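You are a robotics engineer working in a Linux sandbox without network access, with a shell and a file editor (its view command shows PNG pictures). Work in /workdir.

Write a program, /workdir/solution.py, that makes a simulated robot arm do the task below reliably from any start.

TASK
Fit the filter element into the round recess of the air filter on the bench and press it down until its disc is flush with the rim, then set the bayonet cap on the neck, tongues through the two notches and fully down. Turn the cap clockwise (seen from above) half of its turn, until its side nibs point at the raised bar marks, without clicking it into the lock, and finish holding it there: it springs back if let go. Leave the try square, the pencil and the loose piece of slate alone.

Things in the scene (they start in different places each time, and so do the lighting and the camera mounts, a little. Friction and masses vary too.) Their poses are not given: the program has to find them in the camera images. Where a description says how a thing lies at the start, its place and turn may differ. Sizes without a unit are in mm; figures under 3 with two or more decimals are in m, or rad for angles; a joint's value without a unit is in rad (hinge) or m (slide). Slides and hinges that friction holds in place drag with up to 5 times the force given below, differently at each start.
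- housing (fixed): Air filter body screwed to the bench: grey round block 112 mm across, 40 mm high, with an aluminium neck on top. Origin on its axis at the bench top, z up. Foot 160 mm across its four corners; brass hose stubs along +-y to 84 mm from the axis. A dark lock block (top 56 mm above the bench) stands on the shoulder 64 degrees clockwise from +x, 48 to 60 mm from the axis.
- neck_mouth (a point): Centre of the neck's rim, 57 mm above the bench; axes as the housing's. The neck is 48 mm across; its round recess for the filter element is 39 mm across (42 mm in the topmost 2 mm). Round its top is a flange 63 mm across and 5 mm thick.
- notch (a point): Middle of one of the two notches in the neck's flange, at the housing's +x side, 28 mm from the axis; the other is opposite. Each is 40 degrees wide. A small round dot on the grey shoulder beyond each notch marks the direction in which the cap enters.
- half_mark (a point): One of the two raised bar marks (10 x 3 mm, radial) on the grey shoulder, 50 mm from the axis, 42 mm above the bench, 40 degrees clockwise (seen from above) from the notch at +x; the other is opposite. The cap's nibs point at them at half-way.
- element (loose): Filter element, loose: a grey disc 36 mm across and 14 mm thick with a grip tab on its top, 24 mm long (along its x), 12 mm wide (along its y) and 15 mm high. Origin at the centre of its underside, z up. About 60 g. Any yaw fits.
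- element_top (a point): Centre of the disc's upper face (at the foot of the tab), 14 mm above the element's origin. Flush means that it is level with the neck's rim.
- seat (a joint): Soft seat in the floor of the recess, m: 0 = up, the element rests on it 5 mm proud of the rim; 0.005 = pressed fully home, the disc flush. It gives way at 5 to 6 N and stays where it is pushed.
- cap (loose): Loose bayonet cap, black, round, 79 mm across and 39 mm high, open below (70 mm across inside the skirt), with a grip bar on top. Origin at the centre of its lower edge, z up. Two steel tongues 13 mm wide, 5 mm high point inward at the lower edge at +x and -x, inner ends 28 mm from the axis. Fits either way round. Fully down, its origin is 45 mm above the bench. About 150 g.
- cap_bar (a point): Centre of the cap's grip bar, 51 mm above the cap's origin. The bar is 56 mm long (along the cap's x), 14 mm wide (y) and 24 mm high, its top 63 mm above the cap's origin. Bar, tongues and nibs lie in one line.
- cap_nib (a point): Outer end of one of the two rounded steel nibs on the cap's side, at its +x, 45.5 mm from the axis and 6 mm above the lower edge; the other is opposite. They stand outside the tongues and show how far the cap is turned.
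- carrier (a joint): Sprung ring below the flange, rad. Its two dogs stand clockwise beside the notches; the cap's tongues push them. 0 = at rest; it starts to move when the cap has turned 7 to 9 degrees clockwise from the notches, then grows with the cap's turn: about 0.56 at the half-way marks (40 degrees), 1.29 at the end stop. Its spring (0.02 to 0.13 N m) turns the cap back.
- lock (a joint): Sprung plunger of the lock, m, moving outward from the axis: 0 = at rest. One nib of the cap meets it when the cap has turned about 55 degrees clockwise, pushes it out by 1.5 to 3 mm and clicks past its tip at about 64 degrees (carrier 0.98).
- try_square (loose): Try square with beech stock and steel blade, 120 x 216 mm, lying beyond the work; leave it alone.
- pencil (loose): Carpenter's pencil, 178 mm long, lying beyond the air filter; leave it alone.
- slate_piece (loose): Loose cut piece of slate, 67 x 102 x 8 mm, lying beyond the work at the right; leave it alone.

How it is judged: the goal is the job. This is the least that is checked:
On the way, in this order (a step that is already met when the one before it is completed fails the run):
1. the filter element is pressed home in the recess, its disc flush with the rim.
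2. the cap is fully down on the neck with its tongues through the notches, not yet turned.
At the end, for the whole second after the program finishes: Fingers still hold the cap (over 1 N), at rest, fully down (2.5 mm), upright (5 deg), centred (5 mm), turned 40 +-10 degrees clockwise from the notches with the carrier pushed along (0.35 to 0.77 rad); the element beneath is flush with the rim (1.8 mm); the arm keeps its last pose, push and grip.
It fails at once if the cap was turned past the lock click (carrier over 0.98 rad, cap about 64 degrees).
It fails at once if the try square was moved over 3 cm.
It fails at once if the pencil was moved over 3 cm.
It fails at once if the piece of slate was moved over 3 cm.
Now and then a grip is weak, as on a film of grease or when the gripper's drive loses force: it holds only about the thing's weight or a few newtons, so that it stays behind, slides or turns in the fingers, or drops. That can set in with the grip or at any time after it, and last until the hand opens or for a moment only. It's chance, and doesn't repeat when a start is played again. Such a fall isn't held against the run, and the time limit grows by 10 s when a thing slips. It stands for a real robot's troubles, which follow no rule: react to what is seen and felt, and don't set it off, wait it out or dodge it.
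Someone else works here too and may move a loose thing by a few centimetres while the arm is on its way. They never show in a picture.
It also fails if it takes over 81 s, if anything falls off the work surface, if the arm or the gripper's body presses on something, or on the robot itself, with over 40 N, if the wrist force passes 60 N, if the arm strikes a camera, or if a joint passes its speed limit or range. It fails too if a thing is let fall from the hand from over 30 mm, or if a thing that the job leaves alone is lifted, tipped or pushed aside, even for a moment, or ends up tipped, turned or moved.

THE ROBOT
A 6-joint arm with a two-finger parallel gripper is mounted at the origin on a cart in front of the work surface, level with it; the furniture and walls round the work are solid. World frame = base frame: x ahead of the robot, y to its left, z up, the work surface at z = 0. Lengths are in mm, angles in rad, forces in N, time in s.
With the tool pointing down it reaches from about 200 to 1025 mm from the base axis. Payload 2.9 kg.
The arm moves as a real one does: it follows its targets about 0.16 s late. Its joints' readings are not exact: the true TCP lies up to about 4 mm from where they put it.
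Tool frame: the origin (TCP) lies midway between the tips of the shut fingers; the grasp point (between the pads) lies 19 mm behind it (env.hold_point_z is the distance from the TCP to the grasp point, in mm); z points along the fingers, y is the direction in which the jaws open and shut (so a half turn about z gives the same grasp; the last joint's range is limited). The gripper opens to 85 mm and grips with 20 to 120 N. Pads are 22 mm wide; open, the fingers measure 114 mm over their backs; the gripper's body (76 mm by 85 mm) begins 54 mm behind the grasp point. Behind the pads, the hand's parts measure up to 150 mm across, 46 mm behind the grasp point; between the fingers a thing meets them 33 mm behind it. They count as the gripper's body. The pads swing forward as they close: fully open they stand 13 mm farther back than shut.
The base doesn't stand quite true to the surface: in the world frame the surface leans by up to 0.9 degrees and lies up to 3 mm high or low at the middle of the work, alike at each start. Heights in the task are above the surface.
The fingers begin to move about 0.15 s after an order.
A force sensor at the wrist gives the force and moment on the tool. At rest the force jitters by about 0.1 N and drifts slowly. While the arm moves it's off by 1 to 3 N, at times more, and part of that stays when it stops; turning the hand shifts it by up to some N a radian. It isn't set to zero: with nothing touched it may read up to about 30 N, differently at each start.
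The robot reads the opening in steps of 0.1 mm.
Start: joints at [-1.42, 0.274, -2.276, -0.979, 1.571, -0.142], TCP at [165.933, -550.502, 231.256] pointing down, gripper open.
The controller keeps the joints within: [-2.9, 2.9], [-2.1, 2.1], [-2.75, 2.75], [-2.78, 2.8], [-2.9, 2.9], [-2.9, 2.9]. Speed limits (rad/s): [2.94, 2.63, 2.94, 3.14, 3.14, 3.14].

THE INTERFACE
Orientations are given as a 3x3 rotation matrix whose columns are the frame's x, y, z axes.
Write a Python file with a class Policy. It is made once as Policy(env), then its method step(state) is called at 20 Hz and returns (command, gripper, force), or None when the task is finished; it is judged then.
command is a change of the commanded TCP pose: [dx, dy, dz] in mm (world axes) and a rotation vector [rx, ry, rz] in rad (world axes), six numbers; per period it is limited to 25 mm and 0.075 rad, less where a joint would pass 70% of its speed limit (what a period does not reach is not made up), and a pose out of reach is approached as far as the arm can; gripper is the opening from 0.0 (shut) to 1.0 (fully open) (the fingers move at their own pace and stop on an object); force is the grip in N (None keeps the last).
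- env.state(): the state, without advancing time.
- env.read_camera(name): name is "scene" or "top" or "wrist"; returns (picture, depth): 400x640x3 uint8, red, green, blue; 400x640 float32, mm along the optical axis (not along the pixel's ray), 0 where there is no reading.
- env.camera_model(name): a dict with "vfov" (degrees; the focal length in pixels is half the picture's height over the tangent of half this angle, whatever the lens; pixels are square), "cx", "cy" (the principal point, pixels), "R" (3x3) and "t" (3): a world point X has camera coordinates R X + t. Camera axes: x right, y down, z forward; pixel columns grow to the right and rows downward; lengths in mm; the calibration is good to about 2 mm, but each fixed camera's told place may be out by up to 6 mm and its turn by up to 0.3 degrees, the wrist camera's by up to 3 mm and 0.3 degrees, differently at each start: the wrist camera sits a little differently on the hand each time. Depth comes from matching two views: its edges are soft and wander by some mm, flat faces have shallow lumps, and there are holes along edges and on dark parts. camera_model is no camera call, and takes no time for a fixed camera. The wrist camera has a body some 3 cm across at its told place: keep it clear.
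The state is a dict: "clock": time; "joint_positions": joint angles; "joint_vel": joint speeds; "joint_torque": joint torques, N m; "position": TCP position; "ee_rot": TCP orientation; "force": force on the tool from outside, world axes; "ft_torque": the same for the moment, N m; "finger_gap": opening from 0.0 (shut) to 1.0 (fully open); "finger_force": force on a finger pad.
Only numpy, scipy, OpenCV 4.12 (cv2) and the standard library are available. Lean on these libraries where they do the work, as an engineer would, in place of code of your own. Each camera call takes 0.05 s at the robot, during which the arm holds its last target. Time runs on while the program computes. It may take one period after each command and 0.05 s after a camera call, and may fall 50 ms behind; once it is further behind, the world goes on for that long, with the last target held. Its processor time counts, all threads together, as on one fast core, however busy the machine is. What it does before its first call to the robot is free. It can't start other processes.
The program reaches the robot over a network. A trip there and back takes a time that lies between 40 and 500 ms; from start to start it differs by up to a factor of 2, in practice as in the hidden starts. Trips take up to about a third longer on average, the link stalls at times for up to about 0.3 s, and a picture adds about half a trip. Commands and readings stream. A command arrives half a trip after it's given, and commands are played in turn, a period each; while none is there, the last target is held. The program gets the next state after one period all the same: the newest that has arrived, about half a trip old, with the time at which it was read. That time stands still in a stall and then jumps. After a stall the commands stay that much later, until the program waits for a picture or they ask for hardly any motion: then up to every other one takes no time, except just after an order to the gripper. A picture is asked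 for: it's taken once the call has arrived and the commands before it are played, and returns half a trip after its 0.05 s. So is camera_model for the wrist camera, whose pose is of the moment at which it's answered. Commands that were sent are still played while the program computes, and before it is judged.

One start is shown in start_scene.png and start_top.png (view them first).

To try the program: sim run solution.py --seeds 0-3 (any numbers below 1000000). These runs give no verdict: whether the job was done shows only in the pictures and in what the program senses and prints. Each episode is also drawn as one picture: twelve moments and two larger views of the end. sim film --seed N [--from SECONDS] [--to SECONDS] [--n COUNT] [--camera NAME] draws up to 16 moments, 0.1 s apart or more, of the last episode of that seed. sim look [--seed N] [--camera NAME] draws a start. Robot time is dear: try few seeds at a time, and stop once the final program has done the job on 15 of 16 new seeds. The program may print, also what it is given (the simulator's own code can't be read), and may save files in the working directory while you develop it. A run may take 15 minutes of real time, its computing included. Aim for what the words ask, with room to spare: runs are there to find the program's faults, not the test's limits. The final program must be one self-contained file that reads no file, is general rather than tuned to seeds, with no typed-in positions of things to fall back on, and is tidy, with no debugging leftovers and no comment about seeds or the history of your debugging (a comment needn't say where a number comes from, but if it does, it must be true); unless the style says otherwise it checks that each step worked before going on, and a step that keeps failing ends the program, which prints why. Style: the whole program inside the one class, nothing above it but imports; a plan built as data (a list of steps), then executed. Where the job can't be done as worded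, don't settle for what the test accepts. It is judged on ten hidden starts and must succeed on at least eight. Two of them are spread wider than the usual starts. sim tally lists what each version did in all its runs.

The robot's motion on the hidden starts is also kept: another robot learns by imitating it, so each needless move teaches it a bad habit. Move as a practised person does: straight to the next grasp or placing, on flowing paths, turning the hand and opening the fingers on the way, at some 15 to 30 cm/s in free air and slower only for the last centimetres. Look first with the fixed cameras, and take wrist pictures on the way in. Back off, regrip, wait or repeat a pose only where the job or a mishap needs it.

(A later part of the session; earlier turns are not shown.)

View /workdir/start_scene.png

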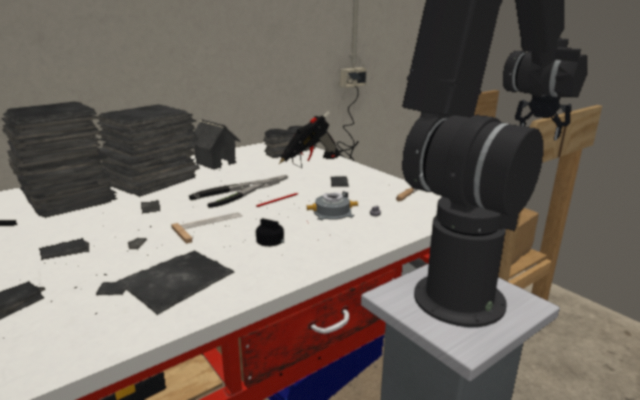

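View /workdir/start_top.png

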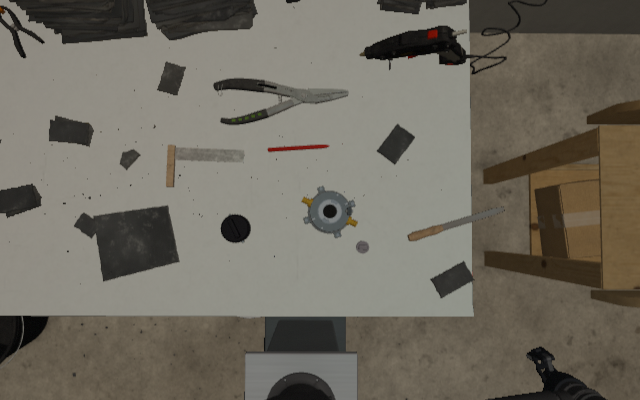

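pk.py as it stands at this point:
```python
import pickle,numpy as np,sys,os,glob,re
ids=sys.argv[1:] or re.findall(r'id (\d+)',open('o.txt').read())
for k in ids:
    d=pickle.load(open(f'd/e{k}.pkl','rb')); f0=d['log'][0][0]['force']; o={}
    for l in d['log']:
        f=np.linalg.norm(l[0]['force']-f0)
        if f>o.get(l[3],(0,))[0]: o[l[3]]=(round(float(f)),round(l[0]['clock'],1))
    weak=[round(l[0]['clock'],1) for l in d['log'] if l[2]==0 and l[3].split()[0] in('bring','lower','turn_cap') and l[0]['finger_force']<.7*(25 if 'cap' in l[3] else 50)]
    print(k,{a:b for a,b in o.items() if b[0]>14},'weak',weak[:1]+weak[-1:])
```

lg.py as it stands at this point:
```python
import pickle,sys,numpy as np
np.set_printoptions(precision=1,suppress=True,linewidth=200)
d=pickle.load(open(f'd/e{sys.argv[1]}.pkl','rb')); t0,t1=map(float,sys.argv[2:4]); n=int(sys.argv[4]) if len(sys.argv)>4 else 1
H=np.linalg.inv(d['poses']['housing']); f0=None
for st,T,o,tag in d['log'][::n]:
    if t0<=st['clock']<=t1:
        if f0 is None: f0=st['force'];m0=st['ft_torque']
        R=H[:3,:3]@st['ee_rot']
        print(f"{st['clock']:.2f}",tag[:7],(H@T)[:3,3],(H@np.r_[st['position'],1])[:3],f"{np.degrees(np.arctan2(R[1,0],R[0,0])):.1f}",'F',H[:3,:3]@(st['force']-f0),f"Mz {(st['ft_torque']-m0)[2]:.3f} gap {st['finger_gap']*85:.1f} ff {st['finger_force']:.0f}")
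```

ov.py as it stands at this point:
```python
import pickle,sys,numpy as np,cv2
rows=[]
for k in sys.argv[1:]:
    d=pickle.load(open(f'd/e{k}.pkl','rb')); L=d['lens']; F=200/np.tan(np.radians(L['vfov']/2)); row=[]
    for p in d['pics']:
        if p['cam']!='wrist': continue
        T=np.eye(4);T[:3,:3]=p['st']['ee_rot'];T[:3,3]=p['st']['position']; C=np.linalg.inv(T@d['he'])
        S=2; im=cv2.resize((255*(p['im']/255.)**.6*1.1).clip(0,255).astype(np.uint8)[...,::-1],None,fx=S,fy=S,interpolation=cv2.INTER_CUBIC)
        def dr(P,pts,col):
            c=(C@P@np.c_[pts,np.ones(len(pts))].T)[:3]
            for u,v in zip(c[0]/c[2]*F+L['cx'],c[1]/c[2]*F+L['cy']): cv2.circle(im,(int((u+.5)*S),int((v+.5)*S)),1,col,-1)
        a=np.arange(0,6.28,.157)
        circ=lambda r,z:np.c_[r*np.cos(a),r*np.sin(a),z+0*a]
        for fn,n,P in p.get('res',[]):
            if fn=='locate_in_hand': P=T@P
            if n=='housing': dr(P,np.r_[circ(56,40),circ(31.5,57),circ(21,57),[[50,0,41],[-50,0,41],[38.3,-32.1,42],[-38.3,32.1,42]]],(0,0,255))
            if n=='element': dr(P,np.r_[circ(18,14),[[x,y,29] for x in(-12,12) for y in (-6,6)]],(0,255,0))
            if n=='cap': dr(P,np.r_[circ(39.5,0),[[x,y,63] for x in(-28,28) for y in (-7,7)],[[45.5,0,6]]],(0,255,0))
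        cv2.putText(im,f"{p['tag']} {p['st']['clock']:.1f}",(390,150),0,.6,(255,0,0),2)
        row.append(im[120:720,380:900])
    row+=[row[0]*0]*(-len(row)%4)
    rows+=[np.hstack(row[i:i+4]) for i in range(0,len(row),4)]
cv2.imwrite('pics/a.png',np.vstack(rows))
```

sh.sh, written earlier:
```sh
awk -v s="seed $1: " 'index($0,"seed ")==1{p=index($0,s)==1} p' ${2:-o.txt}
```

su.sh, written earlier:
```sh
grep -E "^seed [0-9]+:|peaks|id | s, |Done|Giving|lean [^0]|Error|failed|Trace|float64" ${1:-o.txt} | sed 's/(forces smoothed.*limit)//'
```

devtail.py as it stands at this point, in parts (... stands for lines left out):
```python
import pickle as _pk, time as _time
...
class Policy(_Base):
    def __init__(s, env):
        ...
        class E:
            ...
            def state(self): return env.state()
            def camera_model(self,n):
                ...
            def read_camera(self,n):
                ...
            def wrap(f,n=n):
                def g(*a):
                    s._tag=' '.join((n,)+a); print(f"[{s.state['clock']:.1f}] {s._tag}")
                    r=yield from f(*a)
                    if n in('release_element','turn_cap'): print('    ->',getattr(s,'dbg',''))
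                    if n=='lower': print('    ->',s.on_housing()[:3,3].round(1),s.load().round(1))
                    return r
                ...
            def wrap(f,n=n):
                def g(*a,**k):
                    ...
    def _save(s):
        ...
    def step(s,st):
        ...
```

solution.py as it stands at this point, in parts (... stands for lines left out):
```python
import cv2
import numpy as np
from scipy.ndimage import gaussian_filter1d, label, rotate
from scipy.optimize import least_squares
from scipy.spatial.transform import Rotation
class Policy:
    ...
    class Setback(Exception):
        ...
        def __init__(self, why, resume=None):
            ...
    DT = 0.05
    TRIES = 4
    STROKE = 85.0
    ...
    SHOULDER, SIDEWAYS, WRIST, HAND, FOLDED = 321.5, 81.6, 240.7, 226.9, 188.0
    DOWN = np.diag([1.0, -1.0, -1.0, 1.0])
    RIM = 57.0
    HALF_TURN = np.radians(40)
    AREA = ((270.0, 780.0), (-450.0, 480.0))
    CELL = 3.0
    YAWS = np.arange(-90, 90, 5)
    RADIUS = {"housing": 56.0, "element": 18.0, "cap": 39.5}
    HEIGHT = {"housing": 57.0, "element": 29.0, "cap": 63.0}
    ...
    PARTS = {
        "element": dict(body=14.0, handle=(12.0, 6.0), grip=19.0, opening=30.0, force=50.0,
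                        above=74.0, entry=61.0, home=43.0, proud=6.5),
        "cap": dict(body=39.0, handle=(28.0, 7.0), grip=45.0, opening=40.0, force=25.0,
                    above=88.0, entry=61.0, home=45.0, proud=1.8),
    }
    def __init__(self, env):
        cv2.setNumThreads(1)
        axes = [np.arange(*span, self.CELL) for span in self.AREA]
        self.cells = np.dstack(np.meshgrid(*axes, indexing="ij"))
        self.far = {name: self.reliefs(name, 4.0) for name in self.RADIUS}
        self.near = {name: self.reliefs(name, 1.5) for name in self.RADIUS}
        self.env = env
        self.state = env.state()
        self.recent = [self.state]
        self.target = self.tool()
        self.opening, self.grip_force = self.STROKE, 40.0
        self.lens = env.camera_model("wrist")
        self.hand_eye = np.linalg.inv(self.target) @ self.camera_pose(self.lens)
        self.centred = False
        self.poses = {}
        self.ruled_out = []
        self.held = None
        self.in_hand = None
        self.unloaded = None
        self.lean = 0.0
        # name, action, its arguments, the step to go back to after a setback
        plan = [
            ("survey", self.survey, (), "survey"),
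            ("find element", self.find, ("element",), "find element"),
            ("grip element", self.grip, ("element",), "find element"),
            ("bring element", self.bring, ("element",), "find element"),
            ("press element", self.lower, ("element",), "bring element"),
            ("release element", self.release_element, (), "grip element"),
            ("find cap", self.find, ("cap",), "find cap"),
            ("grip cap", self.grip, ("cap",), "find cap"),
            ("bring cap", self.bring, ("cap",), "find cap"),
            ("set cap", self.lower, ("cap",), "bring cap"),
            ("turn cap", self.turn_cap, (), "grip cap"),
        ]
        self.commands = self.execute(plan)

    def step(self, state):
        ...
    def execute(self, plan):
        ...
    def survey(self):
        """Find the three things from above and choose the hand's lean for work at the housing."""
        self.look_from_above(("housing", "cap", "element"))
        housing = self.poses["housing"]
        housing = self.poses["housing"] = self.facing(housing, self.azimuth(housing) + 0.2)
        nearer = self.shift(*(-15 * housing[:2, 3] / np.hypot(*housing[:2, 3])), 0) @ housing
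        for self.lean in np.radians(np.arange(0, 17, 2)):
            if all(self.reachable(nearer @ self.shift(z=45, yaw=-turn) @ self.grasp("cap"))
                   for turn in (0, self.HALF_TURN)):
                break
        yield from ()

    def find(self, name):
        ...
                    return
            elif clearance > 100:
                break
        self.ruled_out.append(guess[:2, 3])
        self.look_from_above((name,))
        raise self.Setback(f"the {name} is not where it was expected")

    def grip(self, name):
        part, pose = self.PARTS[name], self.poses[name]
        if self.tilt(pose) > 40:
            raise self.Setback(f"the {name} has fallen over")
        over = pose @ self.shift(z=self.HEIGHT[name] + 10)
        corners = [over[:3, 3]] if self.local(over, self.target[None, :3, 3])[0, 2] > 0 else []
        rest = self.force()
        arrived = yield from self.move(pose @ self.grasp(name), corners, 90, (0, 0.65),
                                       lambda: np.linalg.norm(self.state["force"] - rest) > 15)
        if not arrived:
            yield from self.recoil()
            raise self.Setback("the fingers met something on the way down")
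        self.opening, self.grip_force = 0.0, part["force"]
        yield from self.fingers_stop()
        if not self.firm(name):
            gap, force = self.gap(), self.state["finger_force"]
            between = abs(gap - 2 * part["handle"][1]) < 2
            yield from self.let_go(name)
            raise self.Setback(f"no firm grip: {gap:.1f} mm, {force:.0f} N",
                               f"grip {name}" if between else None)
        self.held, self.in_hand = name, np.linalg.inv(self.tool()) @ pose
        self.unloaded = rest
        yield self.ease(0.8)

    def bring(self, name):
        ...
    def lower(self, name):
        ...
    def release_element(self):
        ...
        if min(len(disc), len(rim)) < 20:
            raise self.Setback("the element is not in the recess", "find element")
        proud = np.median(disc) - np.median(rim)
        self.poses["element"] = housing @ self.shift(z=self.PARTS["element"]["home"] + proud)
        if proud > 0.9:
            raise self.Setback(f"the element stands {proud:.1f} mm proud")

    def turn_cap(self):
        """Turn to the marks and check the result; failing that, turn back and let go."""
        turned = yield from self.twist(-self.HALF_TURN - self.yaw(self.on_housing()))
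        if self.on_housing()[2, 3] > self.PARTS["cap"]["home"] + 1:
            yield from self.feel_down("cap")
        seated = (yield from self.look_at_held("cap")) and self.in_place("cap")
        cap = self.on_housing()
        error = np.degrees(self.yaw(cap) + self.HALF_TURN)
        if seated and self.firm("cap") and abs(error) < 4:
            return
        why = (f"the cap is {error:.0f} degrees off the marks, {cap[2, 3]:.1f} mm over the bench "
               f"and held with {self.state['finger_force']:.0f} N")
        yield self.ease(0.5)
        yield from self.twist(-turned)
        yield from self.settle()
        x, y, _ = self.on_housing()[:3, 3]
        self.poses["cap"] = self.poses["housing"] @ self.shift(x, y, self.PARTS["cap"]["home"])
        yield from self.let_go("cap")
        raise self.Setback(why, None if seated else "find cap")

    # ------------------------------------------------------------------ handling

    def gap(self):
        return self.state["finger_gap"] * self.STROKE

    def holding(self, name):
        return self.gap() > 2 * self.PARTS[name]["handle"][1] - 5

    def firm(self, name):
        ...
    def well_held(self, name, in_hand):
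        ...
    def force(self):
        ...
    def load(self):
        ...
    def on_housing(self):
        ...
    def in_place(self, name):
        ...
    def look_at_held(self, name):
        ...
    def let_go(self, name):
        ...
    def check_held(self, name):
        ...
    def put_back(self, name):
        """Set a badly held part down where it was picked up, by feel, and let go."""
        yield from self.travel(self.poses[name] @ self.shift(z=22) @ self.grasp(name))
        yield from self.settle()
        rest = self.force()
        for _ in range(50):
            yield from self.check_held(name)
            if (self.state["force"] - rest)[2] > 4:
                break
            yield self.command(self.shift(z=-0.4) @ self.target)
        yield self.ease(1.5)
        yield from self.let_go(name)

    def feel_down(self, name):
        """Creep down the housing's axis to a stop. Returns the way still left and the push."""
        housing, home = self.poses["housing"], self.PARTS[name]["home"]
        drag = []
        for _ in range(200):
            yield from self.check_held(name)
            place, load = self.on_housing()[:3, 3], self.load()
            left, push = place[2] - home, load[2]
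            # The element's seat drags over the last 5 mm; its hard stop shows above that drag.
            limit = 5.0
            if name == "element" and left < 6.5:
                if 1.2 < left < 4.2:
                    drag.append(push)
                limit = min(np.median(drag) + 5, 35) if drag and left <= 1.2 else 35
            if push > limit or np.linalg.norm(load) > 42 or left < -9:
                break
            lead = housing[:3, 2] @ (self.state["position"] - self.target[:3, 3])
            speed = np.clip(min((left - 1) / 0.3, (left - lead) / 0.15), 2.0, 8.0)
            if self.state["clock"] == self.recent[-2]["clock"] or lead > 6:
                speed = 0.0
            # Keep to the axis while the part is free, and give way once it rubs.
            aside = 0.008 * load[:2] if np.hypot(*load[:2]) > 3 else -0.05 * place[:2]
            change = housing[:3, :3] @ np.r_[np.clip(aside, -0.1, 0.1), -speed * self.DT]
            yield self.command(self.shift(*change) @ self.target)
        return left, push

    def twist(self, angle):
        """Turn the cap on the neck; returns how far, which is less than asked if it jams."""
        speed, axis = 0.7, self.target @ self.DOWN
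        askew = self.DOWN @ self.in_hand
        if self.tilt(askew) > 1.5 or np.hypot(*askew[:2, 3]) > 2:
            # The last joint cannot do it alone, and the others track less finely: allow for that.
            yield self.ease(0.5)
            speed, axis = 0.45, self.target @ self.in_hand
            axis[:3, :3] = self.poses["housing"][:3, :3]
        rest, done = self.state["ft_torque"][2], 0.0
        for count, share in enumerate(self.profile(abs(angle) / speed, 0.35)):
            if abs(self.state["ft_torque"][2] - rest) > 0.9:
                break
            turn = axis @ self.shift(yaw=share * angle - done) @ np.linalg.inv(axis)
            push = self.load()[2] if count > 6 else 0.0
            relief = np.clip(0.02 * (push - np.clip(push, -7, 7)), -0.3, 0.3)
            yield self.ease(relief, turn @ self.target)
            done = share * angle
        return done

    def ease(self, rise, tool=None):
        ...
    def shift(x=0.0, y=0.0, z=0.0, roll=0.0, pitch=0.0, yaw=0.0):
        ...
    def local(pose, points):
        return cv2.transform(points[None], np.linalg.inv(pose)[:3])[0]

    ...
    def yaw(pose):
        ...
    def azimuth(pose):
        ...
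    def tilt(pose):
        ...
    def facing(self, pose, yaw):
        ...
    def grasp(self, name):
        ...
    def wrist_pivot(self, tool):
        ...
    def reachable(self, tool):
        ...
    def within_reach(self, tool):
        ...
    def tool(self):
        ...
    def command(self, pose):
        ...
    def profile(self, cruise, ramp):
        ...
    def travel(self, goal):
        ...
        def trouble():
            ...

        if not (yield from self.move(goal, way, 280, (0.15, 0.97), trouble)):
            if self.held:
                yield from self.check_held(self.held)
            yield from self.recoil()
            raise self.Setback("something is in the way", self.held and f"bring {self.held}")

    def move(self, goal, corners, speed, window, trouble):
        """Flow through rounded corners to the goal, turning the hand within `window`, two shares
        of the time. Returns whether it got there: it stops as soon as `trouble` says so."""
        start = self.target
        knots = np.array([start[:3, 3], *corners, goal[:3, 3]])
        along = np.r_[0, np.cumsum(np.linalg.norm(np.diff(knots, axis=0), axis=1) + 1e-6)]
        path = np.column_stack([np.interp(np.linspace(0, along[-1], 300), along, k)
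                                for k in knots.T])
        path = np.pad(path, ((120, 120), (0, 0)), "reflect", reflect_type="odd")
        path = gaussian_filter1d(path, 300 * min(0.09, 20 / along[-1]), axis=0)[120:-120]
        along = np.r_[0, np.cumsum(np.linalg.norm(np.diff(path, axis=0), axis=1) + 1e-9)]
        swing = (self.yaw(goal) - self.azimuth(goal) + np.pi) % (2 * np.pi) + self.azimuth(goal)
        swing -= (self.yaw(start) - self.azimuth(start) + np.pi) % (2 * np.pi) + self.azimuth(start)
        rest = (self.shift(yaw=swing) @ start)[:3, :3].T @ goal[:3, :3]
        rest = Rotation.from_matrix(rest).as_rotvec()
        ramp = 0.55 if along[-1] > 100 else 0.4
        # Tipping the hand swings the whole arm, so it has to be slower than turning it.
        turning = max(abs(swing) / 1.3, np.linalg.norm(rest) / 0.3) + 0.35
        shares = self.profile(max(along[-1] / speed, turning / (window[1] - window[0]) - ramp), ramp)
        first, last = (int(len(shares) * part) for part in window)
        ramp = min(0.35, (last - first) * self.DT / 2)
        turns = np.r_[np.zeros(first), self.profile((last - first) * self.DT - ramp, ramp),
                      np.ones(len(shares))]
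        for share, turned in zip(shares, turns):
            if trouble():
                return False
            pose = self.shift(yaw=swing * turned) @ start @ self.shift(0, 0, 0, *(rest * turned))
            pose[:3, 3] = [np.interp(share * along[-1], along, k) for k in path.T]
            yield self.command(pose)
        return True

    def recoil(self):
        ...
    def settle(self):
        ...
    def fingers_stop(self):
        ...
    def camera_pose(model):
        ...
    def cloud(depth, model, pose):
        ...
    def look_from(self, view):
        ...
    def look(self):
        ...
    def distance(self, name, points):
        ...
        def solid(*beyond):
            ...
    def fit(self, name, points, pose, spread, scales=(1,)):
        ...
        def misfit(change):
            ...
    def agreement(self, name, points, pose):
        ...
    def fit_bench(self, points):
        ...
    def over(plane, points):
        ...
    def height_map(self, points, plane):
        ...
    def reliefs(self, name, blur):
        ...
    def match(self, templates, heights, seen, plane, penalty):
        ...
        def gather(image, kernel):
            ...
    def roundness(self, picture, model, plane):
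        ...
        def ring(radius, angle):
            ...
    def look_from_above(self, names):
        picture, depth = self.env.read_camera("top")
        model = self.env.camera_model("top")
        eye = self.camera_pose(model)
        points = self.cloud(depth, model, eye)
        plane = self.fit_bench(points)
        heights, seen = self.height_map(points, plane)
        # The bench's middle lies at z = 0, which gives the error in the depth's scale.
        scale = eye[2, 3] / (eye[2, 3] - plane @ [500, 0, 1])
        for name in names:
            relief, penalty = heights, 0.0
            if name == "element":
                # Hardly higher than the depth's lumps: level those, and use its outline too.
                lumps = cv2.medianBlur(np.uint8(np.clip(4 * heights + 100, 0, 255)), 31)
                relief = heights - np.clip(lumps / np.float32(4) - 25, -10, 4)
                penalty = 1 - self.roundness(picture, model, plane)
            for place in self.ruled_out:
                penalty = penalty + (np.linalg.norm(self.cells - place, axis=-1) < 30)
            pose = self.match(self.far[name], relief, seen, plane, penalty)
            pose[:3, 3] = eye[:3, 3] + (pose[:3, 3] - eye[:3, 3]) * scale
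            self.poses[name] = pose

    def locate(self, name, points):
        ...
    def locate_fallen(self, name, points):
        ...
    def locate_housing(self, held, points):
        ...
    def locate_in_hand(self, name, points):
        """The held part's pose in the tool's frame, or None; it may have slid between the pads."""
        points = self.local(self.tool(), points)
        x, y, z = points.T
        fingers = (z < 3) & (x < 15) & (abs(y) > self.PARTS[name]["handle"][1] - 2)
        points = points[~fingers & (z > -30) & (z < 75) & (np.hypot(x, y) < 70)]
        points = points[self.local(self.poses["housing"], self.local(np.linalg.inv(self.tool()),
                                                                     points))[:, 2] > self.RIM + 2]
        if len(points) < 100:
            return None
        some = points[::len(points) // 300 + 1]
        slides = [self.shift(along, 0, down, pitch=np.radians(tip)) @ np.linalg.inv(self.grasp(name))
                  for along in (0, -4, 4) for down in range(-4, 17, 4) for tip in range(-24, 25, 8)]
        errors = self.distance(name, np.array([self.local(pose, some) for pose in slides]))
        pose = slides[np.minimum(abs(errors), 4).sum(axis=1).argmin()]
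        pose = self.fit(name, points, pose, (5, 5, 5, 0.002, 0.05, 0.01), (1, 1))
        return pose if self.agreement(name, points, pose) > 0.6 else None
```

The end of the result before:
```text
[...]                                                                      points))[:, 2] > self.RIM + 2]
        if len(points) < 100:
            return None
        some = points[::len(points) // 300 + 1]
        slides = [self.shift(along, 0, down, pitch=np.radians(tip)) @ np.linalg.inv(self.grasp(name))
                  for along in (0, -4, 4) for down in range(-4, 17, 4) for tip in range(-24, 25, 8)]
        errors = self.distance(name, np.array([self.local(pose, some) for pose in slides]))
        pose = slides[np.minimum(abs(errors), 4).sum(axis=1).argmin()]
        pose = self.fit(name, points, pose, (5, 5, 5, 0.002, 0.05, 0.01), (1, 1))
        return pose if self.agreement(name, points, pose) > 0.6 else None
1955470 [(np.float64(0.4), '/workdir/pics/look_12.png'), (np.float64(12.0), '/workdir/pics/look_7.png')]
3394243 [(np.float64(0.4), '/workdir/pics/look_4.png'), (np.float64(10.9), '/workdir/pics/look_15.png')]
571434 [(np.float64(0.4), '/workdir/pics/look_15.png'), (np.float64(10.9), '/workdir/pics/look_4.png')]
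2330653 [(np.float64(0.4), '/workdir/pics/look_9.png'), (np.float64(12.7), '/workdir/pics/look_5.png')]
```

```bash
cd /workdir; python3 - <<'E'
s=open('solution.py').read()
def between(a,b,new):
    global s
    i=s.index(a); j=s.index(b,i) if b else len(s); s=s[:i]+new+s[j:]
def rep(a,b):
    global s
    assert a in s,a
    s=s.replace(a,b)
rep("return cv2.transform(points[None], np.linalg.inv(pose)[:3])[0]",'return np.einsum("pi,ij->pj", points - pose[:3, 3], pose[:3, :3])')
between("        for self.lean in","    def grip(",'''        holds = [nearer @ self.shift(z=self.PARTS["cap"]["home"], yaw=-turn)
                 for turn in (0, self.HALF_TURN)]
        while self.lean < 0.27 and not all(self.reachable(h @ self.grasp("cap")) for h in holds):
            self.lean += 0.035
        yield np.zeros(6)

    def find(self, name):
        """Go to just above a part and measure its pose; look farther afield if it is gone."""
        self.opening = self.PARTS[name]["opening"]
        close = True
        for _ in range(4):
            guess = self.poses[name]
            yaw = (self.azimuth(guess) + self.yaw(self.poses["housing"])) / 2
            upright = self.shift(*guess[:3, 3], yaw=self.yaw(self.facing(guess, yaw)))
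            rise = self.HEIGHT[name] + (35 if close else 150) - self.PARTS[name]["grip"]
            view = upright @ self.shift(-20, 0, rise) @ self.grasp(name)
            pose = self.locate(name, (yield from self.look_from(view)))
            if pose is not None:
                self.poses[name] = self.facing(pose, (yaw + self.yaw(self.target)) / 2)
                if close and np.hypot(*(pose - guess)[:2, 3]) < 70:
                    return
            elif not close:
                break
            close = pose is not None
        self.ruled_out.append(guess[:2, 3])
        self.look_from_above((name,))
        raise self.Setback(f"the {name} is not where it was expected")

''')
rep('''    def grip(self, name):
''','''    def grip(self, name):
        """Go down along the part's axis, close on its tab or bar and check the grip."""
''')
between("    def turn_cap(","    # ------------------------------------------------------------------ handling",'''    def turn_cap(self):
        """Turn to the marks and check the result; failing that, turn back for a fresh grip."""
        why, seated = "the grip has gone weak", True
        if self.firm("cap"):
            turned = yield from self.twist(-self.HALF_TURN - self.yaw(self.on_housing()))
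            if self.on_housing()[2, 3] > self.PARTS["cap"]["home"] + 1:
                yield from self.feel_down("cap")
            seated = (yield from self.look_at_held("cap")) and self.in_place("cap")
            cap = self.on_housing()
            error = np.degrees(self.yaw(cap) + self.HALF_TURN)
            if seated and self.firm("cap") and abs(error) < 4:
                return
            why = (f"the cap is {error:.0f} degrees off the marks, {cap[2, 3]:.1f} mm over the "
                   f"bench and held with {self.state['finger_force']:.0f} N")
            yield self.ease(0.5)
            yield from self.twist(-turned)
            yield from self.settle()
        x, y, _ = self.on_housing()[:3, 3]
        self.poses["cap"] = self.poses["housing"] @ self.shift(x, y, self.PARTS["cap"]["home"])
        yield from self.let_go("cap")
        raise self.Setback(why, None if seated else "find cap")

''')
rep('''            if push > limit or''','''                if left < 4.2 and not self.firm(name):
                    break
            if push > limit or''')
rep('''        yield from self.travel(self.poses[name] @ self.shift(z=22) @ self.grasp(name))''','''        height = self.HEIGHT[name] / 2 + 5
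        yield from self.travel(self.poses[name] @ self.shift(z=height) @ self.grasp(name))''')
rep("        for _ in range(50):\n","        for _ in range(int(height / 0.3)):\n")
rep("self.shift(z=-0.4)","self.shift(z=-0.3)")
rep('''        # The bench's middle lies at z = 0, which gives the error in the depth's scale.
        scale = eye[2, 3] / (eye[2, 3] - plane @ [500, 0, 1])''','''        # The middle of the work lies close to z = 0, which gives the error in the depth's scale.
        scale = eye[2, 3] / (eye[2, 3] - plane @ [*np.mean(self.AREA, axis=1), 1])''')
rep('''        points = self.local(self.tool(), points)
        x, y, z = points.T
        fingers''','''        above_rim = self.local(self.poses["housing"], points)[:, 2] > self.RIM + 2
        points = self.local(self.tool(), points[above_rim])
        x, y, z = points.T
        fingers''')
between('''        points = points[self.local(self.poses["housing"], self.local(np''',"        if len(points) < 100","")
open('solution.py','w').write(s)
s=open('devtail.py').read()
s=s.replace("""if n in('release_element','turn_cap'): print('    ->',getattr(s,'dbg',''))""","""if n=='turn_cap': print('    final', s.on_housing()[:3,3].round(1), round(np.degrees(s.yaw(s.on_housing())),1), round(s.tilt(s.on_housing()),1), s.load().round())""")
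open('devtail.py','w').write(s)
E
sed -i 's/float64/final/' su.sh
cat >> inj.py <<'E'
    def well_held(s,name,ih):
        if BACK.get(s._id)==name and not hasattr(s,'_b'): s._b=1; return False
        return super().well_held(name,ih)
    def look_from_above(s,names):
        super().look_from_above(names)
        if s._id in OFF and len(names)>1: s.poses['cap'][:2,3]+=OFF[s._id]
E
(cat solution.py devtail.py inj.py; echo "MODES={95690:('element',225,5)}; REDO={}; BACK={95690:'cap',17243:'element'}; OFF={17243:(130,60)}") > devi.py; sim run devi.py --seeds 4,15,30,27 > o.txt; sh su.sh; python3 pk.py
```

```text
seed 4: ran (16.08 s, 1.77 s of it while the program computed)
  peaks : {'wrist_N': 5.41, 'joint_speed': 0.41}
    id 95690
    7.9 s, bring element: the element slipped out of the fingers
    9.0 s, grip element: the element has fallen over
    10.6 s, grip element: the element has fallen over
    12.6 s, grip element: the element has fallen over
    14.3 s, grip element: the element has fallen over
    Giving up: 'grip element' failed 4 times.
seed 15: ran (36.6 s, 0.68 s of it while the program computed)
  peaks : {'wrist_N': 22.17, 'joint_speed': 0.31}
    id 17243
    12.4 s, bring element: the element had slid too far in the fingers
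        final [ 0.8  0.7 45.1] -40.1 0.2 [-2. -1. -0.]
    Done: the cap is held at the half-way marks.
seed 30: ran (26.09 s, 0.66 s of it while the program computed)
  peaks : {'wrist_N': 48.84, 'joint_speed': 0.5}
    id 19554
        final [ 3.  -1.1 45.3] -40.0 0.4 [-8. -2. 11.]
    Done: the cap is held at the half-way marks.
    lean 8.021409131831525
seed 27: ran (25.65 s, 0.56 s of it while the program computed)
  peaks : {'wrist_N': 21.87, 'joint_speed': 0.23}; upsets: ['element was moved 32 mm at 3.0 s']
    id 23306
        final [-0.1 -0.2 45.6] -39.8 0.1 [-3. -2.  4.]
    Done: the cap is held at the half-way marks.
95690 {} weak [7.2, 7.5]
17243 {'grip element': (15, 15.1), 'lower element': (19, 21.4), 'release_element': (23, 21.5)} weak []
19554 {'lower element': (17, 10.6), 'release_element': (22, 10.7), 'turn_cap': (49, 22.2)} weak []
23306 {'lower element': (19, 12.4), 'release_element': (23, 12.5)} weak []
```

```bash
cd /workdir; sh sh.sh 4; python3 lg.py 19554 20.8 26 2; python3 ov.py 95690
```

View /workdir/pics/a.png

```text
seed 4: ran (16.08 s, 1.77 s of it while the program computed)
  peaks (forces smoothed over 0.04 s; joint_speed as a share of its limit): {'wrist_N': 5.41, 'joint_speed': 0.41}
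  printed:
    id 95690
    [0.0] survey
    [0.4] find element
        locate [498.  239.9  -2.4] [0.6 0.4 0.9] 0.13s 
    [4.7] grip element
    [6.3] bring element
    DROP 6.9583
    7.9 s, bring element: the element slipped out of the fingers
    [7.9] find element
        locate_fallen [564.5 132.6  16.6] [152.4 -64.9   6.9] 0.59s 
        locate [564.5 132.6  16.6] [152.4 -64.9   6.9] 0.74s 
    [9.0] grip element
    9.0 s, grip element: the element has fallen over
    [9.0] find element
        locate_fallen [564.8 132.   16.7] [163.   68.9 142.2] 0.61s 
        locate [564.8 132.   16.7] [163.   68.9 142.2] 0.75s 
    [10.6] grip element
    10.6 s, grip element: the element has fallen over
    [10.6] find element
        locate_fallen [564.5 131.2  16.5] [-164.3   69.6  175.9] 0.55s 
        locate [564.5 131.2  16.5] [-164.3   69.6  175.9] 0.74s 
    [12.6] grip element
    12.6 s, grip element: the element has fallen over
    [12.6] find element
        locate_fallen [564.6 131.2  16.7] [-158.7   68.3 -176.5] 0.67s 
        locate [564.6 131.2  16.7] [-158.7   68.3 -176.5] 0.83s 
    [14.3] grip element
    14.3 s, grip element: the element has fallen over
    Giving up: 'grip element' failed 4 times.
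    lean 0.0
20.87 lower c [ 0.7  0.9 90.4] [ 0.7  0.5 91.7] 0.1 F [0. 0. 0.] Mz 0.000 gap 13.2 ff 27
20.97 lower c [ 0.6  0.9 90.2] [ 0.7  0.5 91.5] 0.1 F [ 0.1  0.4 -0.2] Mz 0.005 gap 13.2 ff 27
21.07 lower c [ 1.5  0.6 90.9] [ 0.8  0.4 91.4] 0.1 F [-2.   0.9  6.7] Mz -0.002 gap 13.2 ff 28
21.18 turn_ca [ 2.1  0.4 91.3] [ 1.   0.4 91.3] 0.1 F [-3.2  1.3 12.3] Mz 0.000 gap 13.2 ff 28
21.27 turn_ca [ 2.1  0.4 91.3] [ 1.2  0.3 91.3] 0.1 F [-4.4  1.4 16. ] Mz -0.002 gap 13.2 ff 29
21.38 turn_ca [ 2.1  0.4 91.3] [ 1.5  0.2 91.4] 0.1 F [-0.7  0.2  2.2] Mz 0.014 gap 13.2 ff 27
21.48 turn_ca [ 2.1  0.4 91.3] [ 1.9  0.1 91.6] 0.1 F [-0.1  0.1 -0.3] Mz 0.014 gap 13.2 ff 27
21.57 turn_ca [ 2.1  0.4 91.3] [ 1.9  0.1 91.6] -0.6 F [-0.6  0.7 -0.2] Mz 0.021 gap 13.2 ff 27
21.68 turn_ca [ 2.1  0.4 91.3] [ 1.9  0.1 91.6] -2.1 F [-0.4 -0.4  2.3] Mz 0.019 gap 13.2 ff 27
21.77 turn_ca [ 2.2  0.3 91.3] [ 2.2  1.  91.5] -4.1 F [-1.2 -0.3  4. ] Mz 0.044 gap 13.2 ff 27
21.88 turn_ca [ 2.5  0.2 91.6] [ 2.2  1.3 91.3] -6.4 F [-1.8 -1.3 21.6] Mz 0.199 gap 13.4 ff 30
21.97 turn_ca [ 3.1 -0.  92.1] [ 2.3  1.3 91.2] -8.7 F [-2.4 -0.6 37.7] Mz 0.312 gap 13.4 ff 33
22.07 turn_ca [ 3.7 -0.3 92.7] [ 2.5  1.2 91.2] -11.3 F [-2.2 -0.7 49.4] Mz 0.394 gap 13.4 ff 35
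22.17 turn_ca [ 4.3 -0.6 93.2] [ 2.7  1.1 91.2] -13.6 F [-2.6 -1.  50.2] Mz 0.407 gap 13.4 ff 35
22.27 turn_ca [ 4.9 -1.  93.7] [ 2.9  1.  91.2] -16.3 F [-3.  -0.8 49.2] Mz 0.402 gap 13.4 ff 35
22.37 turn_ca [ 5.4 -1.3 94.2] [ 3.1  0.9 91.2] -18.6 F [-3.4 -0.7 48.3] Mz 0.406 gap 13.4 ff 35
22.48 turn_ca [ 6.  -1.7 94.8] [ 3.3  0.7 91.2] -21.3 F [-2.8 -1.1 47.1] Mz 0.370 gap 13.4 ff 35
22.57 turn_ca [ 6.5 -2.1 95.3] [ 3.6  0.5 91.2] -23.8 F [-3.  -1.4 26.1] Mz 0.207 gap 13.4 ff 31
22.67 turn_ca [ 6.6 -2.4 95.5] [ 3.8  0.3 91.4] -26.2 F [-3.9  0.2  9. ] Mz 0.090 gap 13.2 ff 28
22.77 turn_ca [ 6.5 -2.6 95.5] [ 4.  -0.2 91.9] -28.9 F [-4.5 -1.3 -0.7] Mz 0.081 gap 13.2 ff 27
22.87 turn_ca [ 6.4 -2.8 95.5] [ 4.  -0.4 92.4] -31.2 F [-6.8 -0.4 -0.6] Mz 0.094 gap 13.2 ff 27
22.97 turn_ca [ 6.3 -2.9 95.5] [ 4.1 -0.6 92.9] -33.6 F [-8.3  1.1 -1.3] Mz 0.124 gap 13.2 ff 27
23.07 turn_ca [ 6.3 -2.9 95.5] [ 4.1 -0.7 93.5] -36.0 F [-10.4   2.8  -2.1] Mz 0.168 gap 13.2 ff 27
23.18 turn_ca [ 6.2 -2.9 95. ] [ 3.8 -0.9 93.7] -38.0 F [-10.4   2.2  -8.6] Mz 0.190 gap 13.2 ff 27
23.27 turn_ca [ 6.  -2.8 94.5] [ 3.5 -0.9 93.8] -39.0 F [-11.3   2.7 -12.5] Mz 0.210 gap 13.2 ff 26
23.37 turn_ca [ 5.8 -2.8 94. ] [ 3.4 -0.9 93.9] -39.3 F [-12.1   2.9 -14.9] Mz 0.218 gap 13.2 ff 26
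23.47 turn_ca [ 5.6 -2.7 93.5] [ 3.5 -0.9 93.8] -39.4 F [-11.6   2.1  -9.5] Mz 0.210 gap 13.2 ff 27
23.57 turn_ca [ 5.5 -2.7 93. ] [ 3.8 -1.1 93.6] -39.4 F [-10.9   2.5  -2.6] Mz 0.169 gap 13.2 ff 27
23.68 turn_ca [ 5.3 -2.7 92.6] [ 4.1 -1.1 93.3] -39.4 F [-8.8  1.9  0. ] Mz 0.066 gap 13.2 ff 27
23.77 turn_ca [ 5.2 -2.6 92.4] [ 4.3 -1.1 93.1] -39.4 F [-8.2  2.8  2.3] Mz 0.030 gap 13.2 ff 27
23.87 turn_ca [ 5.1 -2.6 92.1] [ 4.2 -1.1 92.7] -39.4 F [-7.7  3.3  2.2] Mz -0.000 gap 13.2 ff 27
23.97 turn_ca [ 4.9 -2.5 91.9] [ 4.2 -1.1 92.4] -39.4 F [-7.2  2.9  2.1] Mz -0.009 gap 13.2 ff 27
24.07 turn_ca [ 4.8 -2.5 91.7] [ 4.1 -1.1 92.2] -39.4 F [-6.6  2.4  2.1] Mz -0.017 gap 13.2 ff 27
24.18 turn_ca [ 4.7 -2.5 91.5] [ 4.1 -1.1 92. ] -39.4 F [-6.2  2.7  2. ] Mz -0.008 gap 13.2 ff 27
24.27 turn_ca [ 4.6 -2.4 91.3] [ 4.  -1.  91.9] -39.4 F [-6.3  2.5  1.8] Mz -0.011 gap 13.2 ff 27
24.37 turn_ca [ 4.6 -2.4 91.1] [ 4.  -1.  91.7] -39.4 F [-5.9  1.8  2.3] Mz -0.011 gap 13.2 ff 27
24.47 turn_ca [ 4.5 -2.4 91. ] [ 4.  -1.1 91.7] -39.4 F [-6.5  0.6  5.7] Mz 0.043 gap 13.2 ff 28
24.57 turn_ca [ 4.5 -2.4 91. ] [ 4.1 -1.1 91.6] -39.4 F [-7.6 -0.4  8.8] Mz 0.112 gap 13.2 ff 28
```

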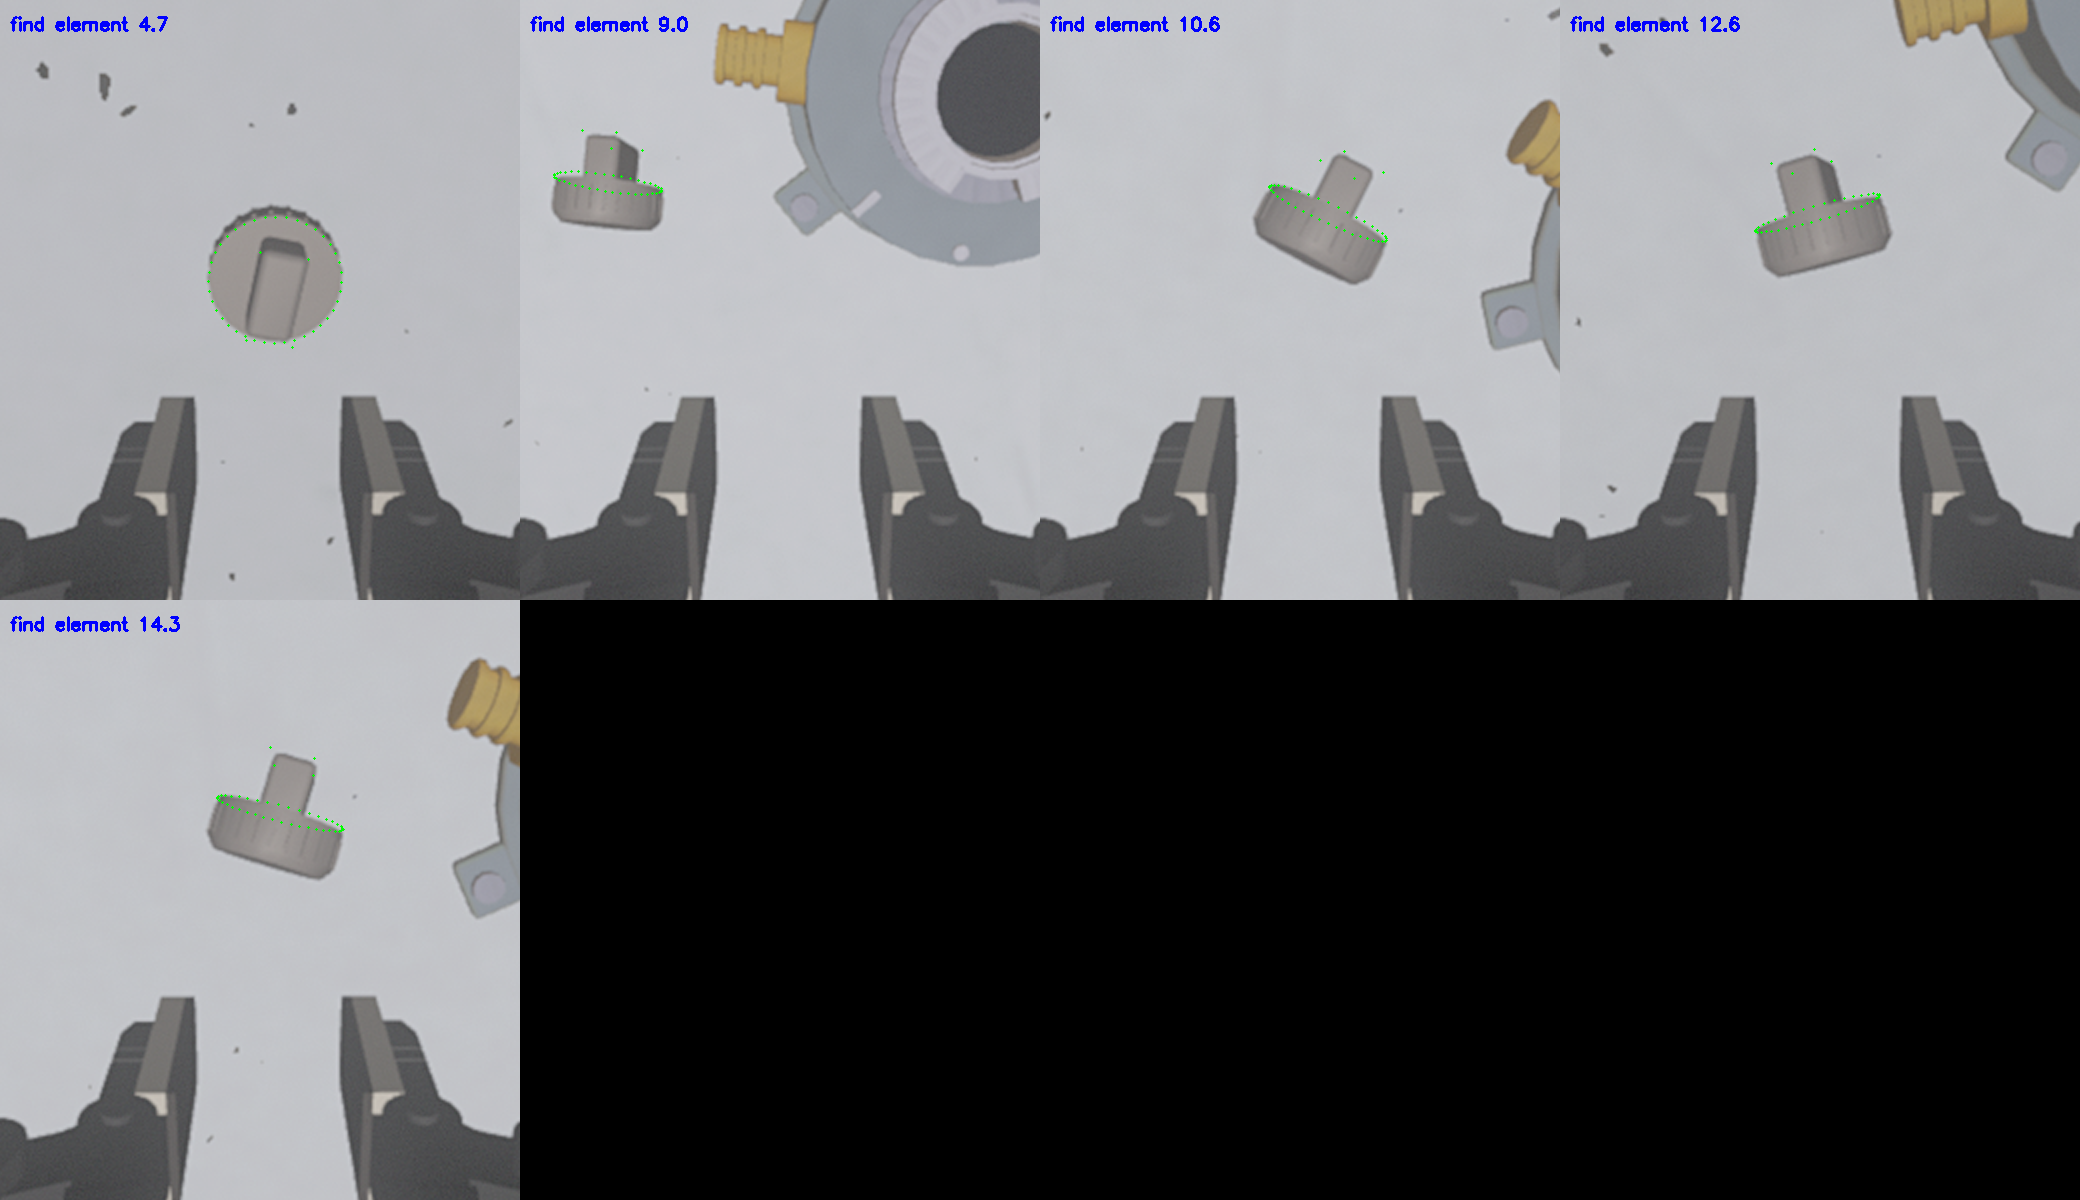

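```bash
cd /workdir; python3 - <<'E'
import pickle,numpy as np
np.set_printoptions(precision=1,suppress=True,linewidth=200)
for k,t0 in ((19554,20.5),(40797,33.0)):
  d=pickle.load(open(f'd/e{k}.pkl','rb'))
  L=[l for l in d['log'] if l[0]['clock']>t0]
  print(L[0][0]['joint_positions'].round(2))
  for l in L[:70:3]: print(round(l[0]['clock'],2),(l[0]['joint_positions']-L[0][0]['joint_positions'])*1e3, l[0]['joint_torque'], (l[0]['force']-L[0][0]['force'])[2].round())
E
```

```text
[-0.2  0.6 -2.7 -1.5  1.5 -0.3]
20.52 [0. 0. 0. 0. 0. 0.] [ 14.5   3.5 -12.2 -12.8  -1.6   0.7] 0.0
20.68 [ 0.   3.3 -0.2 -3.3 -0.  -0. ] [ 14.5   3.9 -12.3 -12.8  -1.5   0.6] -0.0
20.82 [ 0.   4.4 -0.3 -5.  -0.  -0. ] [ 14.6   7.3 -12.4 -12.8  -1.4   0.5] -0.0
20.97 [ 0.   5.8 -0.4 -6.5 -0.  -0. ] [ 14.6   7.  -12.4 -12.9  -1.4   0.4] -0.0
21.12 [ 0.   7.2 -0.4 -8.8 -0.  -0. ] [ 14.7   9.3 -12.9 -11.4  -1.3   0.3] 10.0
21.27 [  0.    8.3  -0.4 -10.9  -0.   -0. ] [ 14.8  11.8 -13.4 -10.6  -1.3   0.3] 16.0
21.42 [ -0.    9.5  -0.4 -13.9  -0.   -0. ] [ 14.2   4.8 -13.6 -12.7  -1.3   0.5] 1.0
21.57 [  0.    9.8  -0.4 -15.   -0.   11.3] [  4.3  -6.2 -12.  -10.7   0.3   2.2] -0.0
21.73 [ -0.    9.8  -0.4 -15.1   1.9  54.4] [-16.5 -31.   -7.9  -1.9   2.5   2.3] 3.0
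21.88 [ -1.9   9.7  -0.3 -13.9   9.  111.1] [-17.3 -49.6  -5.    3.8   2.7   2.4] 22.0
22.02 [ -6.    9.7  -0.2 -13.4  16.7 170.5] [-16.9 -63.2  -3.5   8.9   2.7   2.6] 46.0
22.17 [-10.1   9.6  -0.2 -13.3  24.  227.5] [-16.8 -71.2  -3.6   9.2   2.7   2.6] 50.0
22.32 [-14.7   9.7  -0.2 -13.3  32.2 291.4] [-16.7 -74.8  -5.3   4.6   2.7   2.6] 49.0
22.48 [-19.1   9.7  -0.2 -13.3  39.9 352. ] [-16.7 -73.1  -8.7  -2.6   2.6   2.6] 47.0
22.62 [-23.6   9.8  -0.3 -14.   47.3 413.1] [-16.5 -66.4 -13.7 -10.2   2.5   2.4] 15.0
22.77 [-28.    9.8  -1.6 -17.7  53.4 474. ] [-16.4 -54.9 -11.4 -14.4   3.2   2.3] -1.0
22.93 [-32.4   9.8  -4.7 -24.1  60.1 534.6] [-16.7 -38.6  -8.3 -15.2   3.    2.3] -1.0
23.07 [-36.3   9.8  -7.2 -29.5  66.7 590. ] [-16.9 -21.1  -7.  -16.    2.7   2.2] -2.0
23.22 [-39.3   9.9  -9.7 -32.8  70.6 630. ] [-16.  -10.7  -4.  -17.9   2.9   2. ] -10.0
23.37 [-40.2  10.  -11.  -34.9  71.9 642.5] [-17.3   8.4  -3.  -20.    2.9   2. ] -15.0
23.52 [-40.3  13.2 -11.7 -40.7  72.  644.8] [-17.    2.7  -5.2 -17.5   3.1   2. ] -6.0
23.68 [-40.4  17.3 -12.1 -47.4  72.5 645.3] [-17.2   4.5  -7.6 -15.4   2.6   1.9] 0.0
23.82 [-40.4  20.6 -12.6 -52.1  72.8 645.3] [-17.4   4.8  -8.5 -14.9   2.6   1.9] 3.0
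23.97 [-40.4  23.3 -13.3 -55.8  72.8 645.3] [-17.5   4.2  -8.9 -14.6   2.6   1.9] 2.0
[-0.2  0.6 -2.7 -1.6  1.6 -0.1]
33.01 [0. 0. 0. 0. 0. 0.] [  8.9   0.5 -13.  -13.   -1.8   1.4] 0.0
33.16 [ 0.   2.5 -0.1 -2.6  0.  -0. ] [  6.9   2.9 -13.1 -13.   -1.8   1.2] -0.0
33.3 [ 0.   3.5 -0.1 -4.1  0.   0. ] [  4.8   5.5 -13.2 -13.   -1.8   1. ] 0.0
33.46 [-0.   5.  -0.1 -5.8 -0.  -0. ] [  2.2   5.3 -13.3 -12.6  -1.8   0.8] 3.0
33.61 [ 0.   6.3 -0.1 -8.1  0.   0. ] [  0.3   8.2 -13.8 -11.2  -1.8   0.6] 11.0
33.76 [  0.    7.5  -0.1 -10.5   0.   -0. ] [ -0.    6.  -14.1 -12.3  -1.8   0.6] 5.0
33.91 [  0.    8.3  -0.2 -12.2  -0.    3.1] [ -5.8   3.6 -14.9 -12.6  -1.3   2.6] 4.0
34.06 [  0.    8.3  -0.2 -12.7  -0.   50.4] [-20.2   4.5 -16.7 -12.7   0.8   2.7] 3.0
34.2 [ -2.    8.3  -1.2 -14.    1.7 131.4] [-17.6  10.4 -13.2 -12.7   2.4   2.5] 2.0
34.36 [ -5.6   9.2  -2.8 -17.1   9.2 235.2] [-17.7   7.5 -13.9 -13.    2.    2.5] 0.0
34.51 [ -9.1  11.7  -4.4 -22.6  15.4 335.8] [-17.4   6.6 -14.4 -12.5   2.1   2.5] 2.0
34.66 [-12.6  14.5  -6.7 -29.7  21.6 436.8] [-17.4   7.7 -14.2 -12.7   2.1   2.5] 3.0
34.81 [-15.9  18.2  -9.4 -38.7  27.5 537.8] [-17.2   7.4 -14.2 -12.7   2.1   2.4] 4.0
34.96 [-18.7  22.2 -12.  -48.   32.4 623.5] [-16.3   3.8 -13.7 -11.9   2.    1.9] 5.0
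35.11 [-20.4  24.3 -13.3 -52.5  35.3 662.8] [-15.7   3.6 -13.7 -11.7   2.1   1.8] 7.0
35.25 [-21.1  24.5 -13.5 -53.1  36.8 671.1] [-17.4   5.6 -13.7 -12.1   2.4   1.9] 6.0
```

```bash
cd /workdir; python3 - <<'E'
s=open('solution.py').read()
def between(a,b,new):
    global s
    i=s.index(a); j=s.index(b,i) if b else len(s); s=s[:i]+new+s[j:]
def rep(a,b):
    global s
    assert a in s,a
    s=s.replace(a,b)
rep("speed, axis = 0.45, self.target @ self.in_hand","speed = np.clip(1.5 / (self.tilt(askew) + 0.1), 0.15, 0.4)\n            axis = self.target @ self.in_hand")
rep("np.clip(push, -7, 7)","np.clip(push, -6, 6)")
rep('''        if self.tilt(pose) > 40:
            raise self.Setback(f"the {name} has fallen over")
''','''        if self.tilt(pose) > 40:
            if name == "element":
                yield from self.stand_up_element()
            raise self.Setback(f"the {name} had fallen over")
''')
rep('''                if close and np.hypot(*(pose - guess)[:2, 3]) < 70:
''','''                if close and np.hypot(*(pose - guess)[:2, 3]) < 70:
                    self.free_spots.setdefault(name, self.poses[name])
''')
rep("        self.ruled_out = []\n","        self.free_spots = {}\n        self.ruled_out = []\n")
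rep('''where it was picked up, by feel''','''where it lay at first, by feel''')
rep('''        yield from self.travel(self.poses[name] @ self.shift(z=height) @ self.grasp(name))''','''        self.poses[name] = self.free_spots[name]
        yield from self.travel(self.poses[name] @ self.shift(z=height) @ self.grasp(name))''')
rep('''        rest = self.force()
        arrived = yield from self.move(pose @ self.grasp(name), corners, 90, (0, 0.65),
                                       lambda: np.linalg.norm(self.state["force"] - rest) > 15)
        if not arrived:
            yield from self.recoil()
            raise self.Setback("the fingers met something on the way down")
''','''        self.unloaded = self.force()
        yield from self.descend(pose @ self.grasp(name), corners)
''')
rep("        self.unloaded = rest\n","")
rep('''    def feel_down(''','''    def stand_up_element(self):
        """Take the toppled element across its disc, tip it back at the spot where it lay at
        first, and let it settle on its underside there."""
        pose, spot = self.poses["element"], self.free_spots["element"]
        middle = pose @ self.shift(z=7)
        away_from_tab = np.arctan2(-pose[1, 2], -pose[0, 2])
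        back = min(np.radians(self.tilt(pose)), 1.25)

        def across(place, yaw, pitch):
            return (self.shift(*place, yaw=yaw) @ self.shift(pitch=pitch)
                    @ self.shift(z=-6) @ self.DOWN)

        hold = across(middle[:3, 3], away_from_tab, -0.35)
        self.opening = 52.0
        yield from self.travel(hold @ self.shift(z=-45))
        yield from self.descend(hold)
        self.opening = 0.0
        yield from self.fingers_stop()
        if abs(self.gap() - 2 * self.RADIUS["element"]) < 5:
            self.held, self.in_hand = "element", np.linalg.inv(self.tool()) @ pose
            yield self.ease(0.8)
            drop = across(spot[:3, 3] + [0, 0, 25], self.azimuth(spot), back - 0.35)
            yield from self.travel(self.shift(z=30) @ drop)
            yield from self.descend(drop)
            self.poses["element"] = spot
        self.opening, self.held = 60.0, None
        yield from self.fingers_stop()
        yield from self.descend(self.target @ self.shift(z=-45))

    def feel_down(''')
rep('''    def move(self''','''    def descend(self, goal, corners=()):
        """The last centimetres to a grip, given up at the first touch."""
        rest = self.force()
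        if not (yield from self.move(goal, corners, 90, (0, 0.65),
                                     lambda: np.linalg.norm(self.state["force"] - rest) > 15)):
            yield from self.recoil()
            raise self.Setback("the hand met something")

    def move(self''')
s=s.replace("self.descend(","self.approach(").replace("def descend(","def approach(").replace("The last centimetres to a grip, given up at the first touch.","A short move close to things, given up at the first touch.")
open('solution.py','w').write(s)
E
(cat solution.py devtail.py inj.py; echo "MODES={95690:('element',225,5),17243:('element',200,5),104090:('element',240,5)}; REDO={}; BACK={95690:'cap'}; OFF={}") > devi.py; sim run devi.py --seeds 4,15,17,30 > o.txt; sh su.sh; python3 pk.py; grep -A1 fallen o.txt | grep locate_f
```

```text
seed 4: ran (44.3 s, 0.76 s of it while the program computed)
  peaks : {'wrist_N': 22.79, 'joint_speed': 0.26}
    id 95690
    7.8 s, bring element: the element slipped out of the fingers
    32.1 s, bring cap: the cap had slid too far in the fingers
        final [ 0.1 -0.4 45.6] -40.0 0.2 [1. 2. 2.]
    Done: the cap is held at the half-way marks.
seed 15: ran (29.17 s, 0.78 s of it while the program computed)
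  peaks : {'wrist_N': 22.34, 'joint_speed': 0.31}
    id 17243
    5.8 s, bring element: the element slipped out of the fingers
        final [ 0.9  0.3 45.2] -39.6 0.0 [-2. -2.  3.]
    Done: the cap is held at the half-way marks.
seed 17: stopped at 44.27 s: the force at the wrist passed 60 N (44.27 s, 4.18 s of it while the program computed)
  peaks : {'wrist_N': 75.07, 'joint_speed': 0.52}
    id 104090
    6.5 s, bring element: the element slipped out of the fingers
    18.3 s, grip element: the element had fallen over
    24.0 s, find element: the element is not where it was expected
    28.6 s, find element: the element is not where it was expected
    35.8 s, find element: the element is not where it was expected
seed 30: ran (29.72 s, 0.59 s of it while the program computed)
  peaks : {'wrist_N': 37.16, 'joint_speed': 0.5}
    id 19554
        final [ 1.9 -2.4 45. ] -39.8 0.2 [-10.  -6.  36.]
    Done: the cap is held at the half-way marks.
    lean 8.021409131831525
95690 {'lower element': (22, 17.5), 'release_element': (21, 17.6)} weak [7.0, 7.3]
17243 {'grip element': (15, 9.7), 'lower element': (19, 15.6), 'release_element': (23, 15.7), 'grip cap': (16, 19.9)} weak [5.4, 5.7]
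104090 {'release_element': (17, 11.2)} weak []
19554 {'lower element': (19, 10.3), 'release_element': (24, 10.4), 'turn_cap': (37, 27.6)} weak []
        locate_fallen [ 504.  -109.    10.4] [-47.8 -32.6 173.8] 0.48s 
        locate_fallen None 
        locate_fallen None 
        locate_fallen None 
        locate_fallen None 
        locate_fallen [909.  377.2   0.9] [-139.9  -81.7  159.9] 0.64s 
        locate_fallen None 
        locate_fallen None 
        locate_fallen [643.3 -26.1  22. ] [-96.7  52.1 -18.3] 0.42s 
        locate_fallen [657.    6.1  18.8] [  7.6 -85.8  33.5] 0.29s
```

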